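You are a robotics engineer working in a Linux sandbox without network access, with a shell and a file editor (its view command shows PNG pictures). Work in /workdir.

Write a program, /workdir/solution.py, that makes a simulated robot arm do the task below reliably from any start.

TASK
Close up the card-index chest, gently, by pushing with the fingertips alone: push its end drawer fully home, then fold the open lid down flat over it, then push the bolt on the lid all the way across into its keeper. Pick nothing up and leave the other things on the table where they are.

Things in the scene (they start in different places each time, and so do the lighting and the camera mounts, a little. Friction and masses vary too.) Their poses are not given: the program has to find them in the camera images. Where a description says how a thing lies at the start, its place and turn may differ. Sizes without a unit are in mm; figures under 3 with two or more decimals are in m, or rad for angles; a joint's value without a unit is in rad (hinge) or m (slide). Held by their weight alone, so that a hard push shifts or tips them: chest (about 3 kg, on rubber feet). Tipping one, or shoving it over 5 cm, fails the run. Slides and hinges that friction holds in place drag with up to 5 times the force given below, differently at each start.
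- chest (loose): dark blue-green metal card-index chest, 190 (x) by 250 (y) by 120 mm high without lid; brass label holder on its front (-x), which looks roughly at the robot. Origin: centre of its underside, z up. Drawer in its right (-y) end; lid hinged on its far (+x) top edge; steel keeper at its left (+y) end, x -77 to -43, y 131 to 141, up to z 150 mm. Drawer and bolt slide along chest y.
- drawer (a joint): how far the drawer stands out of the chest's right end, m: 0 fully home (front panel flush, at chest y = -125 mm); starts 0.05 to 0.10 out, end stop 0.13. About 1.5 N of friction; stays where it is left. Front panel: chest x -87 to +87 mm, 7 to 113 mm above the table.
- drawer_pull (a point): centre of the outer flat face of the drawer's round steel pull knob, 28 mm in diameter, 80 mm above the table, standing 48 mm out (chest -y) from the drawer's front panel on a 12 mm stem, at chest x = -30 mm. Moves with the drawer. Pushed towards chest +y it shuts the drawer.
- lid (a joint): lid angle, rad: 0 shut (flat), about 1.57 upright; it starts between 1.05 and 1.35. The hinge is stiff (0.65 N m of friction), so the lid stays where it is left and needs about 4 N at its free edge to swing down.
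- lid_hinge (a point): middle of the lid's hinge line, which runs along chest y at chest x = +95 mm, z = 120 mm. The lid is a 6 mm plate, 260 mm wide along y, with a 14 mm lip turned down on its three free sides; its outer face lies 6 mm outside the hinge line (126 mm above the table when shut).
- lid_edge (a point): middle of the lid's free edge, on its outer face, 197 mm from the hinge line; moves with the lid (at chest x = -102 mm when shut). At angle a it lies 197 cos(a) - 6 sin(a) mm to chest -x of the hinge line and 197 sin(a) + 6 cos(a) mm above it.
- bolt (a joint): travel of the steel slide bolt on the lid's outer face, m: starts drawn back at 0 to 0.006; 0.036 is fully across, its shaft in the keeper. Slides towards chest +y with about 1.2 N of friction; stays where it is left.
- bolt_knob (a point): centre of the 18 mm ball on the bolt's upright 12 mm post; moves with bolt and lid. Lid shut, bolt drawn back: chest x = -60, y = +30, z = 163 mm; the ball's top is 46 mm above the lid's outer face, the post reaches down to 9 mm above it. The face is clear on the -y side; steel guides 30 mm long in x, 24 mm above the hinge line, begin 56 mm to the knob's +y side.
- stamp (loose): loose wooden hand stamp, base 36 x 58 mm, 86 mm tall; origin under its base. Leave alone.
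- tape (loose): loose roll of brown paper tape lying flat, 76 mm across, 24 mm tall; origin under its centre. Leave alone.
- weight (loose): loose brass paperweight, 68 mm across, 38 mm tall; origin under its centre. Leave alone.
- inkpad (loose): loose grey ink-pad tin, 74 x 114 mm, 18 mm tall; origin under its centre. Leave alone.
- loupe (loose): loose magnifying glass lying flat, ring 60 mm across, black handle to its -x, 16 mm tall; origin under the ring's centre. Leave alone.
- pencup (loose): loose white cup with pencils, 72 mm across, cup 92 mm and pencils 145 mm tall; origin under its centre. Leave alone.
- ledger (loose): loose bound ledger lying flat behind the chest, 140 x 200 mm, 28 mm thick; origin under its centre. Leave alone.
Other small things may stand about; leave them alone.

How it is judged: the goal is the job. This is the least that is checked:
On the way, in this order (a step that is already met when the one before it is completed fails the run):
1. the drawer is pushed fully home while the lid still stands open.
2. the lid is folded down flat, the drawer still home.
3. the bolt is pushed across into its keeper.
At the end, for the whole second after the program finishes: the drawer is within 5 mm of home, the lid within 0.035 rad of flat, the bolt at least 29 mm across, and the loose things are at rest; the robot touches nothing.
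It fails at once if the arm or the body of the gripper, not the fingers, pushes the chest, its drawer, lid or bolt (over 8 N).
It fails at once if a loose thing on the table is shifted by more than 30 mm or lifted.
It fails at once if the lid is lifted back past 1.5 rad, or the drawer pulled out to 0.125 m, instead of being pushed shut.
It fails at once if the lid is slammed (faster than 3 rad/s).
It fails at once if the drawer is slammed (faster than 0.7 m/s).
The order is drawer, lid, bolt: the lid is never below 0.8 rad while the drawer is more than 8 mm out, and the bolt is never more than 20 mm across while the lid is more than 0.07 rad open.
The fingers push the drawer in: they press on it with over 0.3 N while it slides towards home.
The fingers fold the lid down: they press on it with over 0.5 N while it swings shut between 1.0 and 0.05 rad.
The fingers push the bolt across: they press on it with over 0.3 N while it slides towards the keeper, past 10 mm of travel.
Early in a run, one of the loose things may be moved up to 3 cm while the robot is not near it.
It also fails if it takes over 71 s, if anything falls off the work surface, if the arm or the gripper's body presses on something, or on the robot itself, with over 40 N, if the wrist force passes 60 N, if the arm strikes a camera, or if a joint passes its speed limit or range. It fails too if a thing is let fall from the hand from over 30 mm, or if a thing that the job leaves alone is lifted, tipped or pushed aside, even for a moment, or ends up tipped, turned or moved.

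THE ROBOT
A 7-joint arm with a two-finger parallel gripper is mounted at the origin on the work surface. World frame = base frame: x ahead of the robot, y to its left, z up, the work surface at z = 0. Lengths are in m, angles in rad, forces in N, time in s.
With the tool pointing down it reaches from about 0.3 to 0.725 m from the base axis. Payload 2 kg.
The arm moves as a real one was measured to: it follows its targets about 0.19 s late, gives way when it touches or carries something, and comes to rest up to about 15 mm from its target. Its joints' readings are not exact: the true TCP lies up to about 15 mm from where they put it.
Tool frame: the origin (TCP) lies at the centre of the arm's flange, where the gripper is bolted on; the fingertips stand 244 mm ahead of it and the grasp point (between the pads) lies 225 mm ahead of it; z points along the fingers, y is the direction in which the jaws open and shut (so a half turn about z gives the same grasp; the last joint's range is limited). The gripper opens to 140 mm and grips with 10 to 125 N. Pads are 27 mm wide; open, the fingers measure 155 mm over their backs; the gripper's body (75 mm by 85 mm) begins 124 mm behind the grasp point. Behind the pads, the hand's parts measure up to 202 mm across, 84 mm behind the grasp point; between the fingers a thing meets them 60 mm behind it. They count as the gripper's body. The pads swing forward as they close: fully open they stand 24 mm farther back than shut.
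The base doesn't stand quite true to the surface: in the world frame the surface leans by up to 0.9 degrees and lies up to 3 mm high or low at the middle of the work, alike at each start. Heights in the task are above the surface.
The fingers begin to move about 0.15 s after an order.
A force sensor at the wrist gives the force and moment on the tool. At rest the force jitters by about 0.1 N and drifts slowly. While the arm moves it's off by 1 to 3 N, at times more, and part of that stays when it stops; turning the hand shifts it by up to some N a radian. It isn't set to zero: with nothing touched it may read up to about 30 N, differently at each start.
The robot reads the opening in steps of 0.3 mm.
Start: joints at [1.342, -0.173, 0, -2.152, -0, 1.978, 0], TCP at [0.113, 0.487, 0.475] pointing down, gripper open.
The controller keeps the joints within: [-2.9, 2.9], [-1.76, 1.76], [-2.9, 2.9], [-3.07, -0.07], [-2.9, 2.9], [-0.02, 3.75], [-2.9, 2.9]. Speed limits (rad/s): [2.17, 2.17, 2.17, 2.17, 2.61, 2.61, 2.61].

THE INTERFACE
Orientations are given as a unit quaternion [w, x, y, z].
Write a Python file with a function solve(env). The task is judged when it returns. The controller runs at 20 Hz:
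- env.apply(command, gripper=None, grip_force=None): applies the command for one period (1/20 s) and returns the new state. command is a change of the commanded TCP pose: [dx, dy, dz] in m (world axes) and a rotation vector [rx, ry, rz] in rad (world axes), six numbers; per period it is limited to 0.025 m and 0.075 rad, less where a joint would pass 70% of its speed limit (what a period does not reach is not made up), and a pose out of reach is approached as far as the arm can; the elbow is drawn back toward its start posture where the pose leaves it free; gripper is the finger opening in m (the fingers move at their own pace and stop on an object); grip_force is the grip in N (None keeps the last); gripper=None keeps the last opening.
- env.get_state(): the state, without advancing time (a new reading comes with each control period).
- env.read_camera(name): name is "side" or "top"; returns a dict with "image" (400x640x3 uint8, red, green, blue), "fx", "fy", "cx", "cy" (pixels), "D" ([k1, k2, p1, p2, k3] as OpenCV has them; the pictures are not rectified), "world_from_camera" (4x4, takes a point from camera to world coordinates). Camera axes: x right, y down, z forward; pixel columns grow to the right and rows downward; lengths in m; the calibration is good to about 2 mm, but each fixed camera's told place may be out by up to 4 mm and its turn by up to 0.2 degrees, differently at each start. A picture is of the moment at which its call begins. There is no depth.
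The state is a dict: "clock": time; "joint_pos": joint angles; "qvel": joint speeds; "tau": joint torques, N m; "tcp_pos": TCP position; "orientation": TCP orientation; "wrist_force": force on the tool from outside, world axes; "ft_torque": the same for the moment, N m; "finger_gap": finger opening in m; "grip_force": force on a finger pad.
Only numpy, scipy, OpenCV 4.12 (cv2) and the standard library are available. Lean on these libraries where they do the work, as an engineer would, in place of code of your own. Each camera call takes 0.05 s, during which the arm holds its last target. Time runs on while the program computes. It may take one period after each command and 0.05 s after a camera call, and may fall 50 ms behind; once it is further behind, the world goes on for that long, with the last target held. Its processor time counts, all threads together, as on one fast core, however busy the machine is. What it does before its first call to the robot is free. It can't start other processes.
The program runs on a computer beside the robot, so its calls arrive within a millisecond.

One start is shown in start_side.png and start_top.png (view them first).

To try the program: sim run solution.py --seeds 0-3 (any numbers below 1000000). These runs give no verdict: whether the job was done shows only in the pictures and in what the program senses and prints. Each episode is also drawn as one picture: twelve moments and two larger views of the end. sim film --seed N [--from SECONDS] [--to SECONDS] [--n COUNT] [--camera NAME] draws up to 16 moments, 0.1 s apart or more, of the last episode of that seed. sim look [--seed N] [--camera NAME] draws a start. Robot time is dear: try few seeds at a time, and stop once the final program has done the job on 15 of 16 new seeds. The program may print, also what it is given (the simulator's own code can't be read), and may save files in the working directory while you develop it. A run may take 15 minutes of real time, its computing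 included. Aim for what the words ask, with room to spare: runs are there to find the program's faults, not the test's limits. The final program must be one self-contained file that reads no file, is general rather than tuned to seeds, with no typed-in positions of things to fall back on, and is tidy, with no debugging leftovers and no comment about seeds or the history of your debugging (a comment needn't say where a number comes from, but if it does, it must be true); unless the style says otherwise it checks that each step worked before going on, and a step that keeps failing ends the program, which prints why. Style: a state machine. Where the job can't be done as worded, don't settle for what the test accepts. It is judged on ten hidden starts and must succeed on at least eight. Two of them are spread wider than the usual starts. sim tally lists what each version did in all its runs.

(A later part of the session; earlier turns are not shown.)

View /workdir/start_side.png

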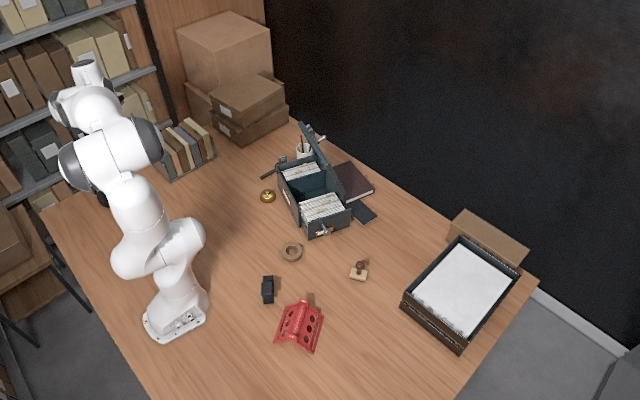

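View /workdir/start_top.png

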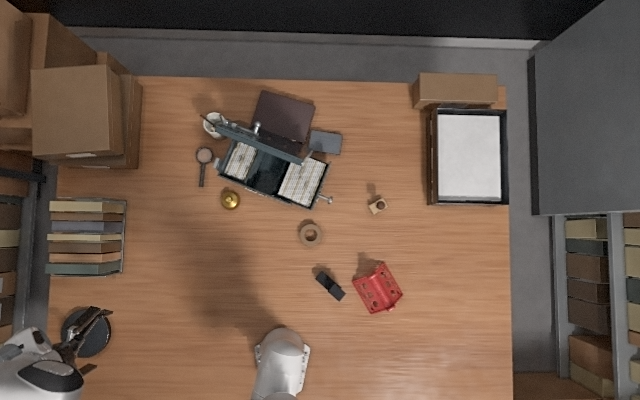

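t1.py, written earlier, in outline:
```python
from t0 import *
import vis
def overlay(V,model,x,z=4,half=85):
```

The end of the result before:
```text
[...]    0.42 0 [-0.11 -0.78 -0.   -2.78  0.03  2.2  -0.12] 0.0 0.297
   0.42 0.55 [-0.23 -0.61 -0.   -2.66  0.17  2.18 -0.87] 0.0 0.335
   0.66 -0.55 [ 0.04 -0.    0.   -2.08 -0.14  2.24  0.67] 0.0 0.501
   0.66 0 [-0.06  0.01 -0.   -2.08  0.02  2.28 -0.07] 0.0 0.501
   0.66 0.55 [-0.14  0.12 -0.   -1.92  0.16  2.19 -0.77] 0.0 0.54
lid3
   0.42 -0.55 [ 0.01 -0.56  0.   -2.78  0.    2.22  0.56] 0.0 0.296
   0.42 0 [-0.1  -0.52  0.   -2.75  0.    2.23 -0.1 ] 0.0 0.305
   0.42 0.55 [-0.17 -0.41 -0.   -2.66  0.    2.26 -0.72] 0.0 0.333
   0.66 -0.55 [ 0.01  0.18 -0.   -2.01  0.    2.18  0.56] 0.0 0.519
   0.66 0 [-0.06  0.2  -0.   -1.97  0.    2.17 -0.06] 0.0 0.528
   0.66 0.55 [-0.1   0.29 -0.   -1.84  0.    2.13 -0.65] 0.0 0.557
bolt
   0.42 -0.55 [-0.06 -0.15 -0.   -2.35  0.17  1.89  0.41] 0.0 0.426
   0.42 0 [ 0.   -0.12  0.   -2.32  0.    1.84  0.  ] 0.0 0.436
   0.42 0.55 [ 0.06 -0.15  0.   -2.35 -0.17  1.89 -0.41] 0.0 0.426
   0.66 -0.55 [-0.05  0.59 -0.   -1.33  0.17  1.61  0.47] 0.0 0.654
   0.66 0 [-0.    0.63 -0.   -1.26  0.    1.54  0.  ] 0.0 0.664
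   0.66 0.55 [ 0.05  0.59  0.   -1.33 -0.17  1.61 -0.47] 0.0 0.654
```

```bash
cd /workdir; cat > rec.py <<'E'
import pickle,os,numpy as np
class Rec:
    def __init__(s,env): s.env=env; s.log=[]; s.pics=[]; s.notes=[]
    def apply(s,c,**k):
        st=s.env.apply(c,**k); s.log.append((np.array(c),st)); return st
    def get_state(s): return s.env.get_state()
    def read_camera(s,n):
        c=s.env.read_camera(n); s.pics.append((n,c,s.env.get_state())); return c
    def save(s):
        k=len([f for f in os.listdir('/workdir/data') if f.startswith('r')])
        pickle.dump((s.log,s.pics,s.notes),open('/workdir/data/r%03d.pkl'%k,'wb')); print('saved',k)
E
sed -i "s/^G=dict.*/G=dict(cx=75,cy0=-113,cy1=-5,cz=101,fx=74,fy0=42,fy1=112,fz=99,lip=107,z0=4,pt=5)/" vis.py
cat > exp1.py <<'E'
import sys; sys.path.insert(0,'/workdir')
from t1 import *
from rec import Rec
from collections import deque
np.set_printoptions(suppress=True,linewidth=160,precision=3)
L=.244
def ori(p): return Rotation.from_rotvec([p[5],-p[4],0])*Rotation.from_euler('ZX',[p[3],np.pi])
class Arm:
    def __init__(s,env):
        s.env=env;s.read(env.get_state()); m=s.R.as_matrix(); s.ref=np.r_[s.tip,np.arctan2(m[1,0],m[0,0]),0,0]; s.past=deque([s.ref]*4,4)
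    def read(s,st):
        s.st=st; s.R=Rotation.from_quat(st['orientation'],scalar_first=True); s.tip=st['tcp_pos']+s.R.apply([0,0,L]); s.F=st['wrist_force']
    def step(s,ref,k=0.08):
        late=s.past[0]
        w=(ori(ref)*ori(s.ref).inv()).as_rotvec()+k*(ori(late)*s.R.inv()).as_rotvec()
        d=ref[:3]-s.ref[:3]+k*(late[:3]-s.tip)
        z=ori(s.ref).apply([0,0,L]); d-=Rotation.from_rotvec(w).apply(z)-z
        s.read(s.env.apply(np.r_[d,w],gripper=0.,grip_force=40)); s.ref=ref; s.past.append(ref)
        s.env.notes.append((s.st['clock'],ref,s.tip,s.tag))
    def move(s,goal,T,hold=6):
        a=s.ref
        for t in np.linspace(0,1,int(T*20)+1)[1:]: s.step(a+(goal-a)*(3*t*t-2*t**3))
        for i in range(hold): s.step(goal)
    def tare(s):
        f=[]
        for i in range(5): s.step(s.ref); f.append(s.F)
        return np.mean(f,0)
def solve(env):
    env=Rec(env)
    try: go(env)
    finally: env.save()
def go(env):
    look=lambda:[View([env.read_camera(n) for i in range(2)]) for n in ('top','side')]
    V=look(); model=Outline(*build(G)); x=full(V,model,coarse(V[0]))[0][0]; print(x); q=np.r_[x[:6],0]
    Rz=Rotation.from_euler('z',q[3])
    def P(p,h,l): return np.r_[to_world(q,0,np.array(p)*MM),h+q[3],Rz.apply([*l,0])[:2]]
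    A=Arm(env); A.tag='go'
    A.move(A.ref+[0,0,.15,0,0,0],1,0)
    A.move(P((-100,100,400),0,(0,0)),2,0)
    A.move(P((-50,-260,380),-1.57,(0.2,.3)),2.5,0)
    y0=-125-q[4]/MM-45; h,l=-1.57,(0.2,.45)
    A.move(P((30,y0,200),h,l),1.5,15); look()
    A.move(P((30,y0,75),h,l),1.5,10); look()
    f0=A.tare(); A.tag='drawer'; ey=Rz.apply([0,1,0])
    for y in np.arange(y0,-105,1.25):
        A.step(P((30,y,75),h,l),0.05)
        if (f0-A.F)@ey>13: break
    A.tag='back'; A.move(P((30,-190,75),h,l),1,0); A.move(P((30,-240,200),h,l),1.2,10); look()
    A.move(P((-20,-240,380),-.8,(.3,.1)),1.5,0)
    a0=q[5]
    def lidpose(a,r):
        th=min(.5,.45*a); u=np.array([np.sin(th),-np.cos(th)]); n=np.array([np.cos(th),np.sin(th)])
        e=np.array([-np.cos(a),np.sin(a)]); o=np.array([np.sin(a),np.cos(a)]); H=np.array([95,120])
        c=H+r*e+6*o+o*max(0,(197-r)*np.tan(th-(np.pi/2-a)))+13.5*n
        return P((c[0],-35,c[1]),0,(th,0))
    A.move(lidpose(a0+.15,260),2,15); look()
    A.move(lidpose(a0+.15,170),1.2,10); look()
    f0=A.tare(); A.tag='lid'
    for a in np.arange(a0+.15,-.15,-.008):
        A.step(lidpose(a,170-15*np.clip((a0-a)/.7,0,1)))
        if np.linalg.norm(A.F-f0)>28: break
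    A.tag='back'; A.move(A.ref+[0,0,.08,0,0,0],1,0)
    h,l=0,(-.4,0)
    A.move(P((-66,-15,200),h,l),1.5,10); look()
    A.move(P((-66,-15,146),h,l),1,10); look()
    f0=A.tare(); A.tag='bolt'
    for y in np.arange(-15,75,1):
        A.step(P((-66,y,146),h,l),0.05)
        if (f0-A.F)@ey>12: break
    A.tag='back'; A.move(P((-66,0,146),h,l),1,0); A.move(P((-66,0,260),h,l),1,0)
    A.move(P((-150,300,380),0,(0,0)),2); look()
E
sim run exp1.py --seeds 2
```

```text
seed 2: ran (50.72 s, 0.52 s of it while the program computed)
  peaks (forces smoothed over 0.04 s; joint_speed as a share of its limit): {'wrist_N': 35.43, 'joint_speed': 0.28}
  printed:
    [ 0.504  0.098 -0.002  0.017  0.085  1.246  0.186 -0.246 -0.258  0.49 ]
    saved 0
seed 2 drawn, picture: /workdir/pics/film_13_2.png
1 run
```

View /workdir/pics/film_13_2.png

```bash
cd /workdir; cat > an1.py <<'E'
import pickle,numpy as np,sys
from scipy.spatial.transform import Rotation as Ro
np.set_printoptions(suppress=True,linewidth=190,precision=1)
log,pics,notes=pickle.load(open('data/r000.pkl','rb'))
o=np.array([.504,.098,-.002]);R=Ro.from_euler('z',.017).inv()
f0=log[0][1]['wrist_force'];last=None
cp=log[0][1]['tcp_pos'].copy();cR=Ro.from_quat(log[0][1]['orientation'],scalar_first=True)
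for i,((c,st),(t,ref,tip,tag)) in enumerate(zip(log,notes)):
    cp+=c[:3];cR=Ro.from_rotvec(c[3:])*cR
    if tag!=last and tag!='back': f0=st['wrist_force'] if i==0 else log[i-1][1]['wrist_force']
    last=tag
    if i%(8 if tag in('go','back') else 3)==0: print('%.2f'%t,tag,R.apply(ref[:3]-o)*1e3,'err',R.apply(tip-ref[:3])*1e3,'cmd-meas',R.apply(cp+cR.apply([0,0,.244])-tip)*1e3,'F',R.apply(st['wrist_force']-f0))
E
python3 an1.py
```

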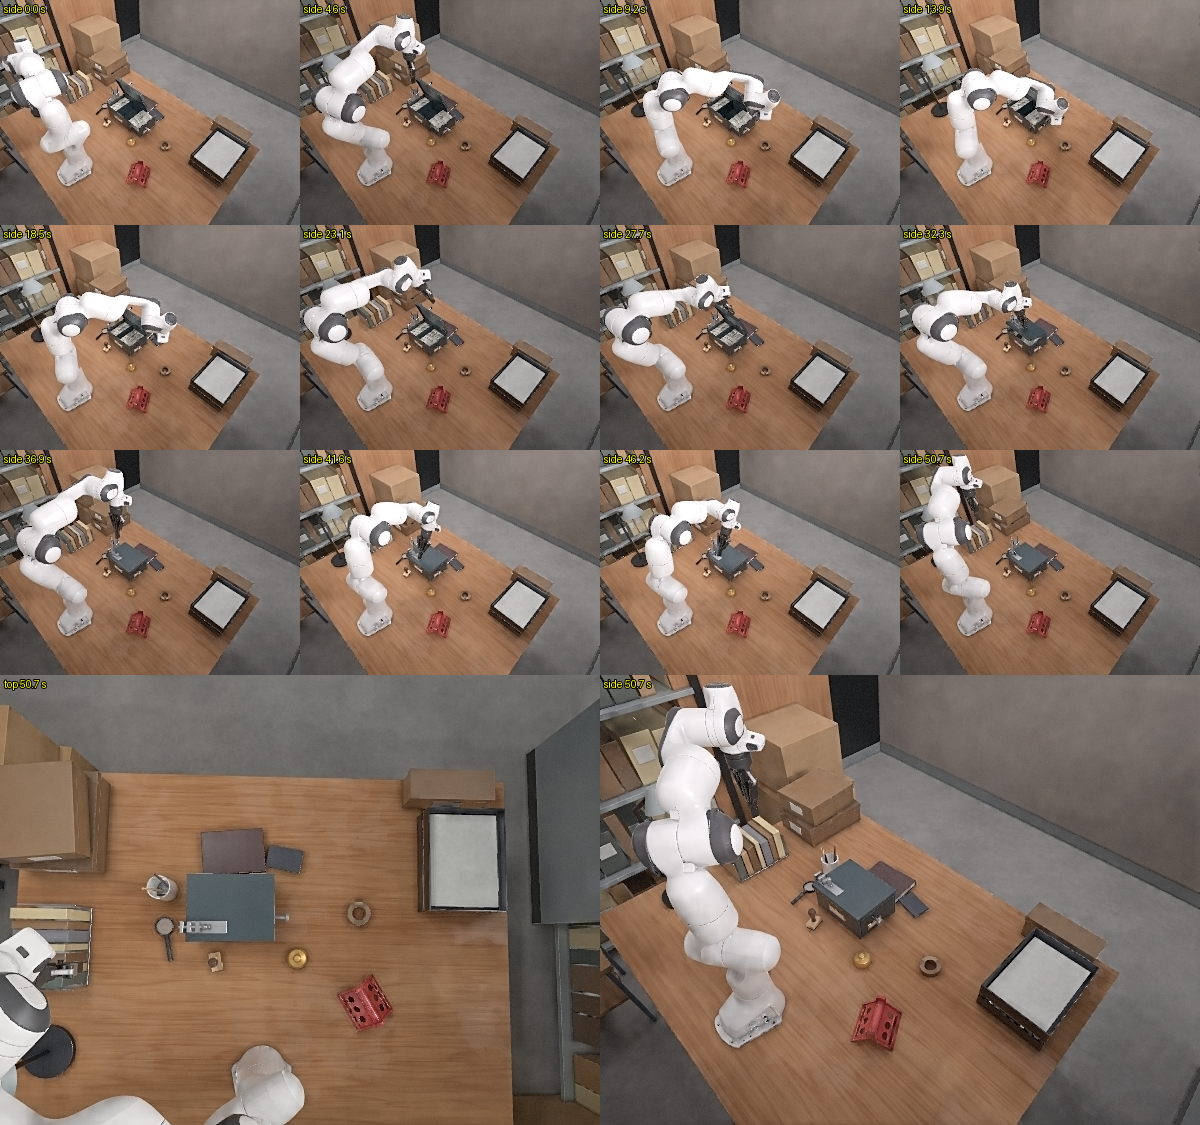

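```text
0.66 go [-383.6  396.   235. ] err [ 0.   0.  -1.1] cmd-meas [0.  0.  1.1] F [0. 0. 0.]
1.06 go [-383.6  396.   297.7] err [  0.7   2.7 -45.3] cmd-meas [-0.8 -3.3 47.8] F [-0.6 -0.7 -0.8]
1.46 go [-383.6  396.   374.8] err [ -0.1  -0.4 -26. ] cmd-meas [-0.3 -1.2 35.8] F [ 0.8  0.5 -1.3]
1.86 go [-371.4  383.3  384.6] err [-11.3   9.9  10.5] cmd-meas [ 11.  -10.3  -3.7] F [-0.9 -0.2  0.1]
2.26 go [-313.2  322.5  387.8] err [-27.3  44.    1.1] cmd-meas [ 27.2 -48.4   1.1] F [-0.8  0.8  0. ]
2.66 go [-231.1  236.8  392.4] err [-29.5  42.3   1.5] cmd-meas [ 27.6 -55.9  -0.8] F [-2.   0.3 -1.4]
3.06 go [-152.3  154.7  396.8] err [-28.5  26.   -0.6] cmd-meas [ 25.1 -41.5  -0.5] F [-1.6 -1.8  0.6]
3.46 go [-104.3  104.6  399.4] err [-22.8   3.5  -4.7] cmd-meas [ 22.1 -15.    4.8] F [-0.9 -0.8  0.3]
3.86 go [-98.3  89.8 399.1] err [-0.2 -1.1 -2.1] cmd-meas [ 3.4 -4.   4.2] F [-0.8 -0.5  1.2]
4.26 go [-91.3  39.5 396.3] err [ 3.7 20.9  2.9] cmd-meas [ -3.2 -22.8  -0. ] F [1.  0.2 0.4]
4.66 go [-80.7 -37.3 392.1] err [ 0.7 28.   5.9] cmd-meas [ -4.  -28.9  -5.1] F [-1.2 -0.1  1.5]
5.06 go [ -68.7 -123.   387.3] err [-6.6 28.8  2.5] cmd-meas [  4.  -29.7  -2.8] F [-2.2 -0.8 -1. ]
5.46 go [ -58.1 -199.8  383. ] err [-12.   27.1   0.2] cmd-meas [ 13.9 -29.6  -0.3] F [-2.6 -1.1 -0.4]
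5.86 go [ -51.1 -250.1  380.2] err [-6.  15.5 -2.4] cmd-meas [ 13.9 -20.7   4.1] F [-2.4 -2.2  0.1]
6.26 go [ -47.4 -260.   374.6] err [ 5.3 -7.5  1.6] cmd-meas [1.1 4.  2. ] F [-1.2 -1.3  0.2]
6.66 go [ -25.3 -258.7  324.8] err [-10.2  -2.2  33.9] cmd-meas [ 12.7   2.7 -31.2] F [-2.7 -0.7 -0.1]
7.06 go [   6.  -256.9  254.5] err [-15.3   1.1  33.1] cmd-meas [ 19.6  -1.2 -37.2] F [-1.4  0.5 -0.2]
7.46 go [  28.1 -255.6  204.7] err [-8.7  1.4 12. ] cmd-meas [ 15.1  -2.8 -17.9] F [-1.  -0.4 -0.6]
7.86 go [  30.3 -255.5  199.7] err [-1.6  1.3 -9.3] cmd-meas [ 9.6 -3.9  7.3] F [-2.8  0.4 -0.1]
8.26 go [  30.3 -255.5  199.7] err [ 3.5 -0.9 -3.8] cmd-meas [ 3.8 -1.5  5.9] F [-1.7  0.4 -0.2]
8.86 go [  30.3 -255.5  186.7] err [ 4.9 -0.2 11.1] cmd-meas [-0.2 -1.9 -7.5] F [-1.6 -0.1  0.2]
9.26 go [  30.3 -255.5  143.4] err [ 1.  -1.2 27.6] cmd-meas [  0.9  -0.6 -28.7] F [-1.1  0.5 -0.6]
9.66 go [  30.3 -255.5   96.6] err [-1.9 -0.1 18. ] cmd-meas [  4.3  -1.1 -23. ] F [-0.3 -0.4  0. ]
10.06 go [  30.3 -255.5   74.7] err [-1.1  0.2  1.2] cmd-meas [ 4.5 -1.6 -6. ] F [-1.5  0.2  0.6]
10.46 go [  30.3 -255.5   74.7] err [ 0.4  0.3 -4.1] cmd-meas [ 3.4 -1.8  1.6] F [-1.5 -0.   0.1]
11.11 drawer [  30.3 -254.2   74.7] err [ 2.2 -0.4 -3.3] cmd-meas [ 0.8 -1.4  3.3] F [-0.3  0.3  0.1]
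11.26 drawer [  30.3 -250.5   74.7] err [ 2.9 -3.4 -3.1] cmd-meas [-0.3  1.5  3.5] F [-0.1  0.1 -0.1]
11.41 drawer [  30.3 -246.7   74.7] err [ 4.5 -4.9 -2.6] cmd-meas [-2.4  3.   3.4] F [-0.1 -0.   0.4]
11.56 drawer [  30.3 -243.    74.7] err [ 5.7 -5.2 -2. ] cmd-meas [-4.4  3.5  3.3] F [ 0.   0.2 -0.2]
11.71 drawer [  30.3 -239.2   74.7] err [ 5.6 -5.  -1.9] cmd-meas [-5.1  3.5  3.4] F [-0.   0.4 -0. ]
11.86 drawer [  30.3 -235.5   74.7] err [ 4.9 -4.7 -1.6] cmd-meas [-5.2  3.3  3.4] F [0.2 0.  0. ]
12.01 drawer [  30.3 -231.7   74.7] err [ 4.7 -7.3 -1.4] cmd-meas [-5.8  6.2  3.4] F [-0.  -1.5  0.1]
12.16 drawer [  30.3 -228.    74.7] err [  4.7 -10.8  -1.3] cmd-meas [-6.5 10.4  3.4] F [-0.2 -2.5 -0.5]
12.31 drawer [  30.3 -224.2   74.7] err [  4.7 -13.9  -1.1] cmd-meas [-7.1 14.8  3.5] F [ 0.5 -3.6 -0.7]
12.46 drawer [  30.3 -220.5   74.7] err [  4.6 -14.4  -1.1] cmd-meas [-7.8 16.8  3.6] F [ 0.8 -3.9 -0.7]
12.61 drawer [  30.3 -216.7   74.7] err [  4.7 -13.3  -1.1] cmd-meas [-8.5 17.2  3.8] F [ 0.7 -4.  -1.5]
12.76 drawer [  30.3 -213.    74.7] err [  4.7 -12.1  -1.2] cmd-meas [-9.2 17.5  4. ] F [ 1.6 -3.5 -0.9]
12.91 drawer [  30.3 -209.2   74.7] err [  4.6 -11.5  -1.2] cmd-meas [-9.9 18.1  4.2] F [ 1.6 -3.  -1.9]
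13.06 drawer [  30.3 -205.5   74.7] err [  4.6 -11.3  -1.2] cmd-meas [-10.6  18.9   4.3] F [ 2.8 -3.3 -2. ]
13.21 drawer [  30.3 -201.7   74.7] err [  4.6 -11.2  -1.2] cmd-meas [-11.2  20.    4.5] F [ 2.9 -3.5 -2.5]
13.36 drawer [  30.3 -198.    74.7] err [  4.5 -11.1  -1.1] cmd-meas [-11.8  21.    4.6] F [ 3.4 -3.3 -2.4]
13.51 drawer [  30.3 -194.2   74.7] err [  4.  -10.5  -0.9] cmd-meas [-12.   21.5   4.6] F [ 3.4 -3.  -1.8]
13.66 drawer [  30.3 -190.5   74.7] err [ 3.3 -9.8 -0.6] cmd-meas [-11.8  21.8   4.4] F [ 4.  -3.1 -1.8]
13.81 drawer [  30.3 -186.7   74.7] err [ 2.6 -9.1 -0.4] cmd-meas [-11.6  22.    4.3] F [ 3.5 -3.4 -1.8]
13.96 drawer [  30.3 -183.    74.7] err [ 2.1 -8.3 -0.2] cmd-meas [-11.5  21.9   4.2] F [ 3.5 -2.7 -1.7]
14.11 drawer [  30.3 -179.2   74.7] err [ 1.7 -7.5 -0.1] cmd-meas [-11.4  21.7   4.1] F [ 4.4 -3.3 -1.7]
14.26 drawer [  30.3 -175.5   74.7] err [ 1.5 -6.8 -0.1] cmd-meas [-11.4  21.6   4. ] F [ 3.4 -3.  -1.7]
14.41 drawer [  30.3 -171.7   74.7] err [ 1.2 -6.2 -0. ] cmd-meas [-11.4  21.4   4. ] F [ 3.8 -3.5 -1.8]
14.56 drawer [  30.3 -168.    74.7] err [ 1.1 -5.7  0. ] cmd-meas [-11.4  21.3   4. ] F [ 3.2 -2.8 -2.1]
14.71 drawer [  30.3 -164.2   74.7] err [ 1.  -5.4  0. ] cmd-meas [-11.4  21.2   4. ] F [ 4.1 -2.8 -2.1]
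14.86 drawer [  30.3 -160.5   74.7] err [ 1.  -5.1 -0. ] cmd-meas [-11.6  21.2   4. ] F [ 3.4 -3.  -2.1]
15.01 drawer [  30.3 -156.7   74.7] err [ 0.8 -4.8  0. ] cmd-meas [-11.6  21.    4. ] F [ 3.  -3.2 -1.5]
15.16 drawer [  30.3 -153.    74.7] err [ 0.7 -4.6  0.1] cmd-meas [-11.5  21.    3.9] F [ 3.  -2.7 -1.9]
15.31 drawer [  30.3 -149.2   74.7] err [ 0.7 -4.5  0.1] cmd-meas [-11.7  21.    3.9] F [ 3.4 -3.1 -1.5]
15.46 drawer [  30.3 -145.5   74.7] err [ 0.7 -4.3  0. ] cmd-meas [-11.8  20.9   3.9] F [ 3.3 -3.1 -1.3]
15.61 drawer [  30.3 -141.7   74.7] err [ 0.5 -4.1  0.1] cmd-meas [-11.7  20.8   3.9] F [ 3.1 -3.3 -1. ]
15.76 drawer [  30.3 -138.    74.7] err [ 0.6 -7.3  0.2] cmd-meas [-11.8  24.1   3.8] F [ 3.  -4.7 -1.4]
15.91 drawer [  30.3 -134.2   74.7] err [  0.6 -10.8   0.3] cmd-meas [-12.   28.4   3.7] F [ 2.4 -6.1 -0.8]
16.06 drawer [  30.3 -130.5   74.7] err [  0.7 -14.4   0.3] cmd-meas [-12.1  33.2   3.5] F [ 1.7 -7.9 -0. ]
16.21 drawer [  30.3 -126.7   74.7] err [  0.7 -17.9   0.4] cmd-meas [-12.3  38.5   3.4] F [  1.5 -10.    0.1]
16.36 drawer [  30.3 -123.    74.7] err [  0.8 -21.4   0.5] cmd-meas [-12.4  44.3   3.3] F [  0.8 -12.    0.7]
16.66 back [  30.3 -127.7   74.7] err [  0.8 -16.4   0.7] cmd-meas [-12.8  48.    2.9] F [  0.6 -14.6   0.7]
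17.06 back [  30.3 -165.6   74.7] err [ 0.1 20.5  0.7] cmd-meas [-12.7  19.6   2.7] F [ 5.8 -5.4 -3. ]
17.46 back [  30.3 -190.1   74.7] err [-10.5  40.3   2.6] cmd-meas [  0.2 -14.   -0.1] F [-0.4  0.6 -1.5]
17.86 back [  30.3 -203.1  107.1] err [ -4.7  25.9 -22.2] cmd-meas [ -0.1 -17.6  23.3] F [-1.1  1.4  0.5]
18.26 back [  30.3 -227.2  167.3] err [  3.1  15.3 -31.3] cmd-meas [ -7.6 -15.3  37.8] F [1.1 0.6 0.7]
18.66 back [  30.3 -240.1  199.7] err [ 2.1  3.  -2.1] cmd-meas [-8.5 -5.1 10.7] F [-0.  -0.5  1.1]
19.06 back [  30.3 -240.1  199.7] err [ 0.8 -1.6  5.7] cmd-meas [-8.2 -0.2 -0.4] F [-0.4  0.8 -0.3]
19.66 back [  25.1 -240.1  218.4] err [  4.7  -2.4 -13.6] cmd-meas [-12.4   1.4  15.4] F [ 0.1  0.4 -1.1]
20.06 back [   7.8 -240.1  280.7] err [ 16.9  -6.5 -32.4] cmd-meas [-27.2   6.9  37.7] F [-0.2  0.3  0.1]
20.46 back [ -10.9 -240.1  348.1] err [ 11.3  -1.8 -18.5] cmd-meas [-25.9   5.   25.2] F [-0.5  1.6  1.2]
20.86 back [ -19.7 -240.1  379.7] err [-1.1  2.1  1.9] cmd-meas [-13.6   0.8   1.3] F [-0.6 -0.7 -0.1]
21.26 back [ -10.6 -218.8  380.1] err [-13.2 -11.9   2.5] cmd-meas [ 1.4 13.3 -3.2] F [-1.2  0.9 -0.6]
21.66 back [  11.1 -168.   380.9] err [-13.4 -23.2  -1.3] cmd-meas [ 7.5 24.8  0.5] F [-1.2 -0.4  0.9]
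22.06 back [  37.  -107.3  382. ] err [-10.5 -21.9  -0.6] cmd-meas [ 6.5 24.6  1. ] F [ 1.9 -1.1  0.7]
22.46 back [ 58.7 -56.4 382.9] err [-10.3 -14.7   0.3] cmd-meas [ 7.8 17.6  0.6] F [-0.1 -0.8 -0.1]
22.86 back [ 67.8 -35.1 383.2] err [-7.  -1.3  1.3] cmd-meas [ 7.8  3.4 -1.2] F [-0.2  0.4 -0.4]
23.26 back [ 67.8 -35.1 383.2] err [-3.1  1.5 -3.4] cmd-meas [ 6.7 -0.9  4.3] F [ 0.1 -0.3 -0.3]
23.86 back [ 67.9 -35.1 382.8] err [ 0.1 -0.2 -0.2] cmd-meas [4.9 0.5 2.7] F [ 0.1 -0.6  0.3]
24.26 back [ 75.6 -35.1 355.7] err [-4.2 -0.1 20.1] cmd-meas [  9.2   0.5 -18. ] F [ 0.1 -0.7 -0. ]
24.66 back [ 87.4 -35.1 314.1] err [-1.5 -0.2 19.2] cmd-meas [  5.6   0.6 -21.8] F [ 0.9 -0.9 -0.4]
25.06 back [ 92.4 -35.1 296.2] err [ 0.9 -0.2 -0.7] cmd-meas [ 1.8  0.7 -2.6] F [-0.2 -0.2 -1.2]
25.46 back [ 92.4 -35.1 296.2] err [ 1.9  0.4 -3.6] cmd-meas [-0.2  0.2  2.7] F [ 0.2 -0.4 -0.5]
26.11 lid [ 89.3 -35.1 295.8] err [ 5.2  0.4 -2.8] cmd-meas [-4.9 -0.2  4.3] F [-0.1 -0.2 -0.2]
26.26 lid [ 84.5 -35.1 295.2] err [ 9.7  0.7 -1.4] cmd-meas [-10.1  -0.6   3.6] F [-0.  -0.3 -0.2]
26.41 lid [ 79.8 -35.1 294.5] err [11.8  0.9  0.1] cmd-meas [-13.5  -1.    2.5] F [ 0.1 -0.   0.1]
26.56 lid [ 75.1 -35.1 293.6] err [11.3  0.9  0.9] cmd-meas [-14.7  -1.3   1.7] F [-0.1 -0.5 -0.3]
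26.71 lid [ 70.4 -35.1 292.6] err [9.7 0.8 1.4] cmd-meas [-14.6  -1.3   1.2] F [ 0.1 -0.2 -0.5]
26.86 lid [ 65.8 -35.1 291.4] err [7.9 0.5 1.7] cmd-meas [-13.9  -1.2   0.8] F [-0.4 -0.4  0.2]
27.01 lid [ 61.3 -35.1 290. ] err [6.3 0.2 2. ] cmd-meas [-13.   -1.    0.3] F [-0.5  0.7 -0.6]
27.16 lid [ 57.  -35.1 288.1] err [8.  0.2 4. ] cmd-meas [-15.1  -1.   -1.9] F [ 5.4  0.3 -1.6]
27.31 lid [ 52.7 -35.1 286.2] err [11.1  0.2  5.6] cmd-meas [-19.4  -1.1  -4.1] F [ 4.8  0.4 -0.2]
27.46 lid [ 48.5 -35.1 284.1] err [11.6  0.3  6.5] cmd-meas [-21.6  -1.2  -5.9] F [ 4.5 -0.2 -0.6]
27.61 lid [ 44.4 -35.1 281.9] err [10.4  0.3  6.7] cmd-meas [-22.1  -1.3  -7.3] F [ 4.1 -0.6 -0.3]
27.76 lid [ 40.3 -35.1 279.6] err [8.6 0.3 6.7] cmd-meas [-21.6  -1.3  -8.3] F [4.4 0.9 0.8]
27.91 lid [ 36.  -35.1 276.9] err [6.9 0.3 6.8] cmd-meas [-20.9  -1.4  -9.4] F [4.2 0.5 1.6]
28.06 lid [ 32.4 -35.1 274.4] err [5.7 0.3 7. ] cmd-meas [-20.3  -1.5 -10.7] F [ 3.7 -0.2  1.2]
28.21 lid [ 29.2 -35.1 272. ] err [6.1 0.4 8. ] cmd-meas [-21.2  -1.6 -12.8] F [ 3.6 -0.   2.7]
28.36 lid [ 26.1 -35.1 269.5] err [8.2 0.3 9.9] cmd-meas [-24.1  -1.7 -16.2] F [ 3.5 -0.   3.5]
28.51 lid [ 23.  -35.1 267. ] err [10.2  0.3 11.7] cmd-meas [-27.5  -1.7 -19.9] F [ 3.6 -0.1  4.7]
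28.66 lid [ 20.  -35.1 264.4] err [ 9.   0.2 11.8] cmd-meas [-28.   -1.7 -22.1] F [ 3.4 -0.6  5.7]
28.81 lid [ 17.  -35.1 261.7] err [ 6.5  0.1 10.9] cmd-meas [-26.9  -1.6 -23.2] F [2.7 0.  7.5]
28.96 lid [ 14.1 -35.1 258.9] err [ 4.  -0.1  9.8] cmd-meas [-25.1  -1.5 -23.8] F [0.6 0.1 7.5]
29.11 lid [ 11.3 -35.1 256.1] err [ 1.7 -0.2  8.5] cmd-meas [-23.   -1.3 -24. ] F [ 1.3 -0.2  6.7]
29.26 lid [  8.6 -35.1 253.2] err [-0.2 -0.3  7.8] cmd-meas [-20.7  -1.1 -24.4] F [1.2 0.2 6.4]
29.41 lid [  5.9 -35.1 250.3] err [-1.3 -0.4  7.2] cmd-meas [-18.8  -1.  -24.8] F [0.2 0.5 6.6]
29.56 lid [  3.4 -35.1 247.3] err [-1.9 -0.6  6.4] cmd-meas [-17.3  -0.7 -24.8] F [0.4 1.  7.4]
29.71 lid [  0.9 -35.1 244.2] err [-1.9 -0.8  4.8] cmd-meas [-16.3  -0.2 -23.8] F [-0.7  0.7  7.1]
29.86 lid [ -1.6 -35.1 241.1] err [-1.8 -1.1  3. ] cmd-meas [-15.3   0.3 -22.1] F [-0.7 -0.1  5.9]
30.01 lid [ -3.9 -35.1 238. ] err [-1.9 -1.3  1.6] cmd-meas [-14.3   0.7 -20.4] F [-0.6  0.   6.5]
30.16 lid [ -6.2 -35.1 234.8] err [-2.1 -1.4  0.7] cmd-meas [-13.1   1.2 -19. ] F [-1.2  0.5  7. ]
30.31 lid [ -8.4 -35.1 231.5] err [-2.5 -1.5  0.3] cmd-meas [-11.6   1.7 -17.8] F [-0.7  0.   6.3]
30.46 lid [-10.5 -35.1 228.2] err [-3.1 -1.6  0.1] cmd-meas [-10.    2.1 -16.8] F [-1.8  0.1  6.3]
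30.61 lid [-12.5 -35.1 224.9] err [-3.1 -1.7  0.2] cmd-meas [ -8.7   2.6 -16. ] F [-1.4  0.6  6.1]
30.76 lid [-14.4 -35.1 221.5] err [-2.7 -1.8  0.5] cmd-meas [ -8.    3.1 -15.5] F [-1.1  0.6  6.4]
30.91 lid [-16.3 -35.1 218.1] err [-2.  -1.9  1. ] cmd-meas [ -7.6   3.6 -15.2] F [-1.4 -0.3  6.3]
31.06 lid [-18.1 -35.1 214.7] err [-1.5 -2.   1.4] cmd-meas [ -7.3   4.2 -14.9] F [-1.3  0.2  6.1]
31.21 lid [-19.8 -35.1 211.2] err [-1.1 -2.   1.7] cmd-meas [ -7.    4.7 -14.7] F [-1.4 -0.3  6.4]
31.36 lid [-21.5 -35.1 207.8] err [-0.7 -2.1  1.8] cmd-meas [ -6.7   5.3 -14.3] F [-1.7 -0.4  6.3]
31.51 lid [-23.4 -35.1 204.5] err [-0.4 -2.2  1.6] cmd-meas [ -6.5   5.9 -13.6] F [-1.7  0.   6.1]
31.66 lid [-25.3 -35.1 201.2] err [-0.3 -2.2  1.5] cmd-meas [ -6.    6.4 -13. ] F [-1.7 -0.5  6.9]
31.81 lid [-27.1 -35.1 197.8] err [-0.2 -2.3  1.6] cmd-meas [ -5.7   7.  -12.5] F [-1.7 -0.9  6.1]
31.96 lid [-28.9 -35.1 194.4] err [-0.1 -2.3  1.7] cmd-meas [ -5.3   7.6 -12.1] F [-2.2 -0.3  5. ]
32.11 lid [-30.5 -35.1 190.9] err [-0.  -2.4  1.8] cmd-meas [ -5.    8.2 -11.7] F [-1.9 -1.5  4.9]
32.26 lid [-32.1 -35.1 187.4] err [ 0.1 -2.4  1.9] cmd-meas [ -4.7   8.8 -11.3] F [-1.6 -1.2  5.4]
32.41 lid [-33.6 -35.1 183.9] err [ 0.2 -2.5  2.1] cmd-meas [ -4.5   9.4 -11. ] F [-2.  -1.6  5.3]
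32.56 lid [-35.  -35.1 180.3] err [ 0.3 -2.5  2.2] cmd-meas [ -4.3  10.1 -10.7] F [-2.2 -1.9  5.1]
32.71 lid [-36.4 -35.1 176.7] err [ 0.3 -2.5  2.3] cmd-meas [ -4.1  10.7 -10.5] F [-2.  -1.8  5.1]
32.86 lid [-37.6 -35.1 173. ] err [ 0.4 -2.6  2.5] cmd-meas [ -4.   11.3 -10.2] F [-1.9 -1.7  4.8]
33.01 lid [-38.8 -35.1 169.4] err [ 0.4 -2.6  2.6] cmd-meas [ -3.9  11.9 -10. ] F [-1.4 -2.6  4.6]
33.16 lid [-39.9 -35.1 165.7] err [ 0.5 -2.6  2.8] cmd-meas [-3.7 12.6 -9.8] F [-1.8 -2.9  4.4]
33.31 lid [-40.9 -35.1 161.9] err [ 0.5 -2.6  2.9] cmd-meas [-3.6 13.2 -9.7] F [-1.5 -2.9  3.8]
33.46 lid [-41.8 -35.1 158.2] err [ 0.5 -2.6  3. ] cmd-meas [-3.6 13.8 -9.5] F [-1.1 -3.2  4.6]
33.61 lid [-42.7 -35.1 154.4] err [ 0.5 -2.6  3.2] cmd-meas [-3.5 14.4 -9.4] F [-1.2 -3.3  4.7]
33.76 lid [-43.4 -35.1 150.6] err [ 0.5 -2.6  3.3] cmd-meas [-3.4 15.1 -9.3] F [-1.5 -4.1  4.2]
33.91 lid [-44.1 -35.1 146.8] err [ 0.5 -2.5  3.4] cmd-meas [-3.4 15.6 -9.2] F [-1.7 -4.3  3.9]
34.06 lid [-44.7 -35.1 143. ] err [ 0.5 -2.4  3.5] cmd-meas [-3.4 16.1 -9.1] F [-0.2 -3.8  4.6]
34.21 lid [-45.2 -35.1 139.2] err [ 0.8 -1.7  3.7] cmd-meas [-3.6 15.9 -9.2] F [-0.5 -3.5  3.8]
34.36 lid [-45.6 -35.1 135.3] err [ 0.9 -1.3  3.9] cmd-meas [-3.8 15.8 -9.3] F [-1.3 -3.7  4.3]
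34.51 lid [-45.9 -35.1 131.5] err [ 0.8 -1.3  3.9] cmd-meas [-3.9 16.1 -9.3] F [-0.5 -3.6  3.9]
34.66 lid [-46.1 -35.1 127.6] err [ 0.8 -1.2  4. ] cmd-meas [-4.  16.4 -9.3] F [-0.6 -3.5  3.6]
34.81 lid [ -75.2  -35.1 2533.7] err [   29.8    -0.2 -2405.5] cmd-meas [ -33.1   15.6 2400.2] F [ 1.1 -3.4  1.5]
34.96 lid [-75.3 -35.1 922.8] err [  27.7    5.9 -797. ] cmd-meas [ -33.3    9.1 1368.1] F [-1.9 -3.1 11.6]
35.11 lid [-75.2 -35.1 596.5] err [  27.6    5.7 -470.1] cmd-meas [ -39.9    7.9 1431.5] F [ 1.  -0.3  0.1]
35.26 lid [-75.  -35.1 454. ] err [  20.3    6.7 -323.3] cmd-meas [ -38.7    5.4 1443.9] F [ 0.8 -0.5 -0.8]
35.41 lid [-74.6 -35.1 372.7] err [  15.8    7.  -228.7] cmd-meas [ -38.7    3.5 1447.2] F [-0.7  1.6  0.7]
35.56 lid [-74.2 -35.1 319.3] err [  12.     6.8 -157.3] cmd-meas [ -38.5    2.1 1441.6] F [-0.8  0.5  0.1]
36.06 back [-73.9 -35.1 320.6] err [  1.5   4.2 -84.2] cmd-meas [ -33.2    0.2 1471.4] F [-1.7  0.6  0.2]
36.46 back [-73.9 -35.1 364.1] err [ -1.1   3.6 -32.8] cmd-meas [ -30.9   -1.6 1447.4] F [ 0.4 -0.8  0.6]
36.86 back [-73.5 -34.2 364. ] err [-2.6  2.1  8. ] cmd-meas [ -28.2   -2.3 1412.7] F [0.1 0.1 0.8]
37.26 back [-71.  -28.1 311.6] err [-3.1 -3.7 29.8] cmd-meas [ -26.4    2.4 1389. ] F [0.8 0.2 0.9]
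37.66 back [-67.8 -20.3 244.5] err [ -9.3 -11.3  28.8] cmd-meas [ -17.3   12.8 1386.9] F [ 0.6 -0.4  1.5]
38.06 back [-65.8 -15.4 201.9] err [-5.3 -6.  10.3] cmd-meas [ -16.5   12.3 1404.1] F [0.7 0.4 0.6]
38.46 back [-65.7 -15.1 199.7] err [ 1.2 -0.9 -4.8] cmd-meas [ -21.6    8.9 1421.3] F [ 0.3 -0.2 -0.2]
39.06 back [-65.7 -15.1 194.1] err [4.2 0.5 2.9] cmd-meas [ -26.6    7.6 1415.7] F [-0.2 -0.1  0.3]
39.46 back [-65.7 -15.1 164.7] err [ 6.3  0.9 18.2] cmd-meas [ -32.5    6.7 1398.8] F [ 1.3 -0.4  0.2]
39.86 back [-65.7 -15.1 145.7] err [-0.5  0.   5.7] cmd-meas [ -27.8    7.2 1408.1] F [-0.1  0.6 -1. ]
40.26 back [-65.7 -15.1 145.7] err [-1.6 -0.  -1.4] cmd-meas [ -25.7    7.4 1415.2] F [ 0.2 -0.4  0.3]
40.91 bolt [-65.7 -14.1 145.7] err [-1.4 -0.9 -1.4] cmd-meas [ -24.9    8.3 1416.2] F [0.1 0.  0.1]
41.06 bolt [-65.7 -11.1 145.7] err [-1.4 -3.3 -1.4] cmd-meas [ -24.7   10.6 1416.4] F [-0.  -0.2 -0. ]
41.21 bolt [-65.7  -8.1 145.7] err [-1.6 -4.1 -1.4] cmd-meas [ -24.3   11.5 1416.6] F [-0.2 -0.5  0.8]
41.36 bolt [-65.7  -5.1 145.7] err [-1.8 -4.2 -1.4] cmd-meas [ -23.8   11.8 1416.8] F [-0.   0.1 -0.3]
41.51 bolt [-65.7  -2.1 145.7] err [-2.1 -4.2 -1.4] cmd-meas [ -23.2   12.  1417. ] F [ 0.3 -0.1  0.2]
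41.66 bolt [-65.7   0.9 145.7] err [-2.4 -4.1 -1.3] cmd-meas [ -22.6   12.1 1417.1] F [-0.1 -0.1  0.1]
41.81 bolt [-65.7   3.9 145.7] err [-2.7 -4.1 -1.2] cmd-meas [ -21.9   12.1 1417.2] F [-0.3 -0.1 -0.5]
41.96 bolt [-65.7   6.9 145.7] err [-2.6 -4.  -0.7] cmd-meas [ -21.6   12.2 1416.9] F [0.1 0.6 0.1]
42.11 bolt [-65.7   9.9 145.7] err [-2.3 -3.9 -0.1] cmd-meas [ -21.6   12.3 1416.3] F [-0.3  0.6  0.1]
42.26 bolt [-65.7  12.9 145.7] err [-1.9 -3.9  0.3] cmd-meas [ -21.6   12.4 1415.9] F [ 0.3 -0.4  0.6]
42.41 bolt [-65.7  15.9 145.7] err [-1.7 -5.2  0.2] cmd-meas [ -21.6   13.9 1416. ] F [-0.7 -1.7  1.8]
42.56 bolt [-65.7  18.9 145.7] err [-1.6 -6.9  0.2] cmd-meas [ -21.4   16.  1416. ] F [-0.8 -1.7  1.8]
42.71 bolt [-65.7  21.9 145.7] err [-1.5 -7.2  0.1] cmd-meas [ -21.3   16.9 1416. ] F [-1.7 -1.9  1.7]
42.86 bolt [-65.7  24.9 145.7] err [-1.3 -6.8 -0. ] cmd-meas [ -21.3   17.1 1416.2] F [-1.4 -1.8  1.6]
43.01 bolt [-65.7  27.9 145.7] err [-0.9 -6.1 -0.3] cmd-meas [ -21.4   16.9 1416.4] F [-1.4 -1.7  1.5]
43.16 bolt [-65.7  30.9 145.7] err [-0.5 -5.6 -0.6] cmd-meas [ -21.7   16.9 1416.8] F [-1.8 -1.8  2. ]
43.31 bolt [-65.7  33.9 145.7] err [-0.2 -5.1 -0.9] cmd-meas [ -22.    16.8 1417.2] F [-1.7 -1.8  1.1]
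43.46 bolt [-65.7  36.9 145.7] err [ 0.2 -4.7 -1.1] cmd-meas [ -22.3   16.7 1417.5] F [-1.  -0.5  1.1]
43.61 bolt [-65.7  39.9 145.7] err [ 0.4 -4.4 -1.2] cmd-meas [ -22.6   16.6 1417.8] F [-1.3 -1.4  1.2]
43.76 bolt [-65.7  42.9 145.7] err [ 0.6 -4.  -1.4] cmd-meas [ -22.9   16.4 1418.1] F [-1.2 -1.4  1.6]
43.91 bolt [-65.7  45.9 145.7] err [ 0.8 -3.8 -1.5] cmd-meas [ -23.2   16.3 1418.5] F [-1.  -1.5  1.1]
44.06 bolt [-65.7  48.9 145.7] err [ 0.8 -4.6 -1.5] cmd-meas [ -23.3   17.3 1418.8] F [-1.9 -5.1  1.9]
44.21 bolt [-65.7  51.9 145.7] err [ 0.8 -7.6 -1.5] cmd-meas [ -23.5   20.6 1418.9] F [-1.8 -5.6  1.1]
44.36 bolt [-65.7  54.9 145.7] err [  0.8 -10.3  -1.5] cmd-meas [ -23.5   24.2 1419.1] F [-1.8 -7.1  1.2]
44.51 bolt [-65.7  57.9 145.7] err [  0.7 -13.   -1.4] cmd-meas [ -23.6   28.1 1419.3] F [-1.6 -9.1  1.4]
44.66 bolt [-65.7  60.9 145.7] err [  0.6 -15.7  -1.4] cmd-meas [ -23.6   32.4 1419.5] F [ -1.7 -10.5   1.2]
44.81 bolt [-65.7  63.9 145.7] err [  0.6 -18.5  -1.3] cmd-meas [ -23.7   37.3 1419.6] F [ -1.8 -12.2   1.3]
44.86 back [-65.7  63.4 145.7] err [  0.6 -18.   -1.3] cmd-meas [ -23.8   38.  1419.7] F [ -1.9 -12.8   1.3]
45.26 back [-65.7  36.6 145.7] err [ 0.8  8.1 -1.2] cmd-meas [ -24.4   21.8 1420.5] F [-2.9 -9.2  1.3]
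45.66 back [-65.7   3.7 145.7] err [ 2.6 35.7 -1. ] cmd-meas [ -26.9  -12.  1421.1] F [-0.2  0.4  0.4]
46.06 back [-65.7  -0.1 163.5] err [  9.7  13.6 -16.7] cmd-meas [ -38.    -3.9 1437.3] F [-0.3 -0.2 -0.3]
46.46 back [-65.7  -0.1 227.6] err [ -0.4  11.1 -33.9] cmd-meas [ -32.1   -9.1 1459.4] F [ 0.1 -2.4 -0.1]
46.86 back [-65.9   0.4 259.9] err [-1.5  4.5  0.4] cmd-meas [ -29.8   -8.  1427.1] F [-1.  -0.5  1.4]
47.26 back [-76.6  38.6 275.2] err [  9.  -27.6  -7.5] cmd-meas [ -40.5   23.3 1431.8] F [-0.1 -1.2 -0.9]
47.66 back [-98.4 116.4 306.3] err [ 12.8 -40.6  -9.5] cmd-meas [ -47.5   42.  1433.6] F [0.2 0.5 1.3]
48.06 back [-123.2  204.9  341.7] err [  8.2 -36.3  -8.9] cmd-meas [ -44.    41.5 1430.5] F [ 0.6 -0.6 -0.5]
48.46 back [-143.   275.5  369.9] err [ -3.9 -22.5 -11.5] cmd-meas [ -29.2   29.2 1432.7] F [0.3 1.4 0.3]
48.86 back [-149.8  299.8  379.7] err [-9.  -3.3  2. ] cmd-meas [ -16.7   10.7 1419.6] F [-1.   0.7  0.2]
```

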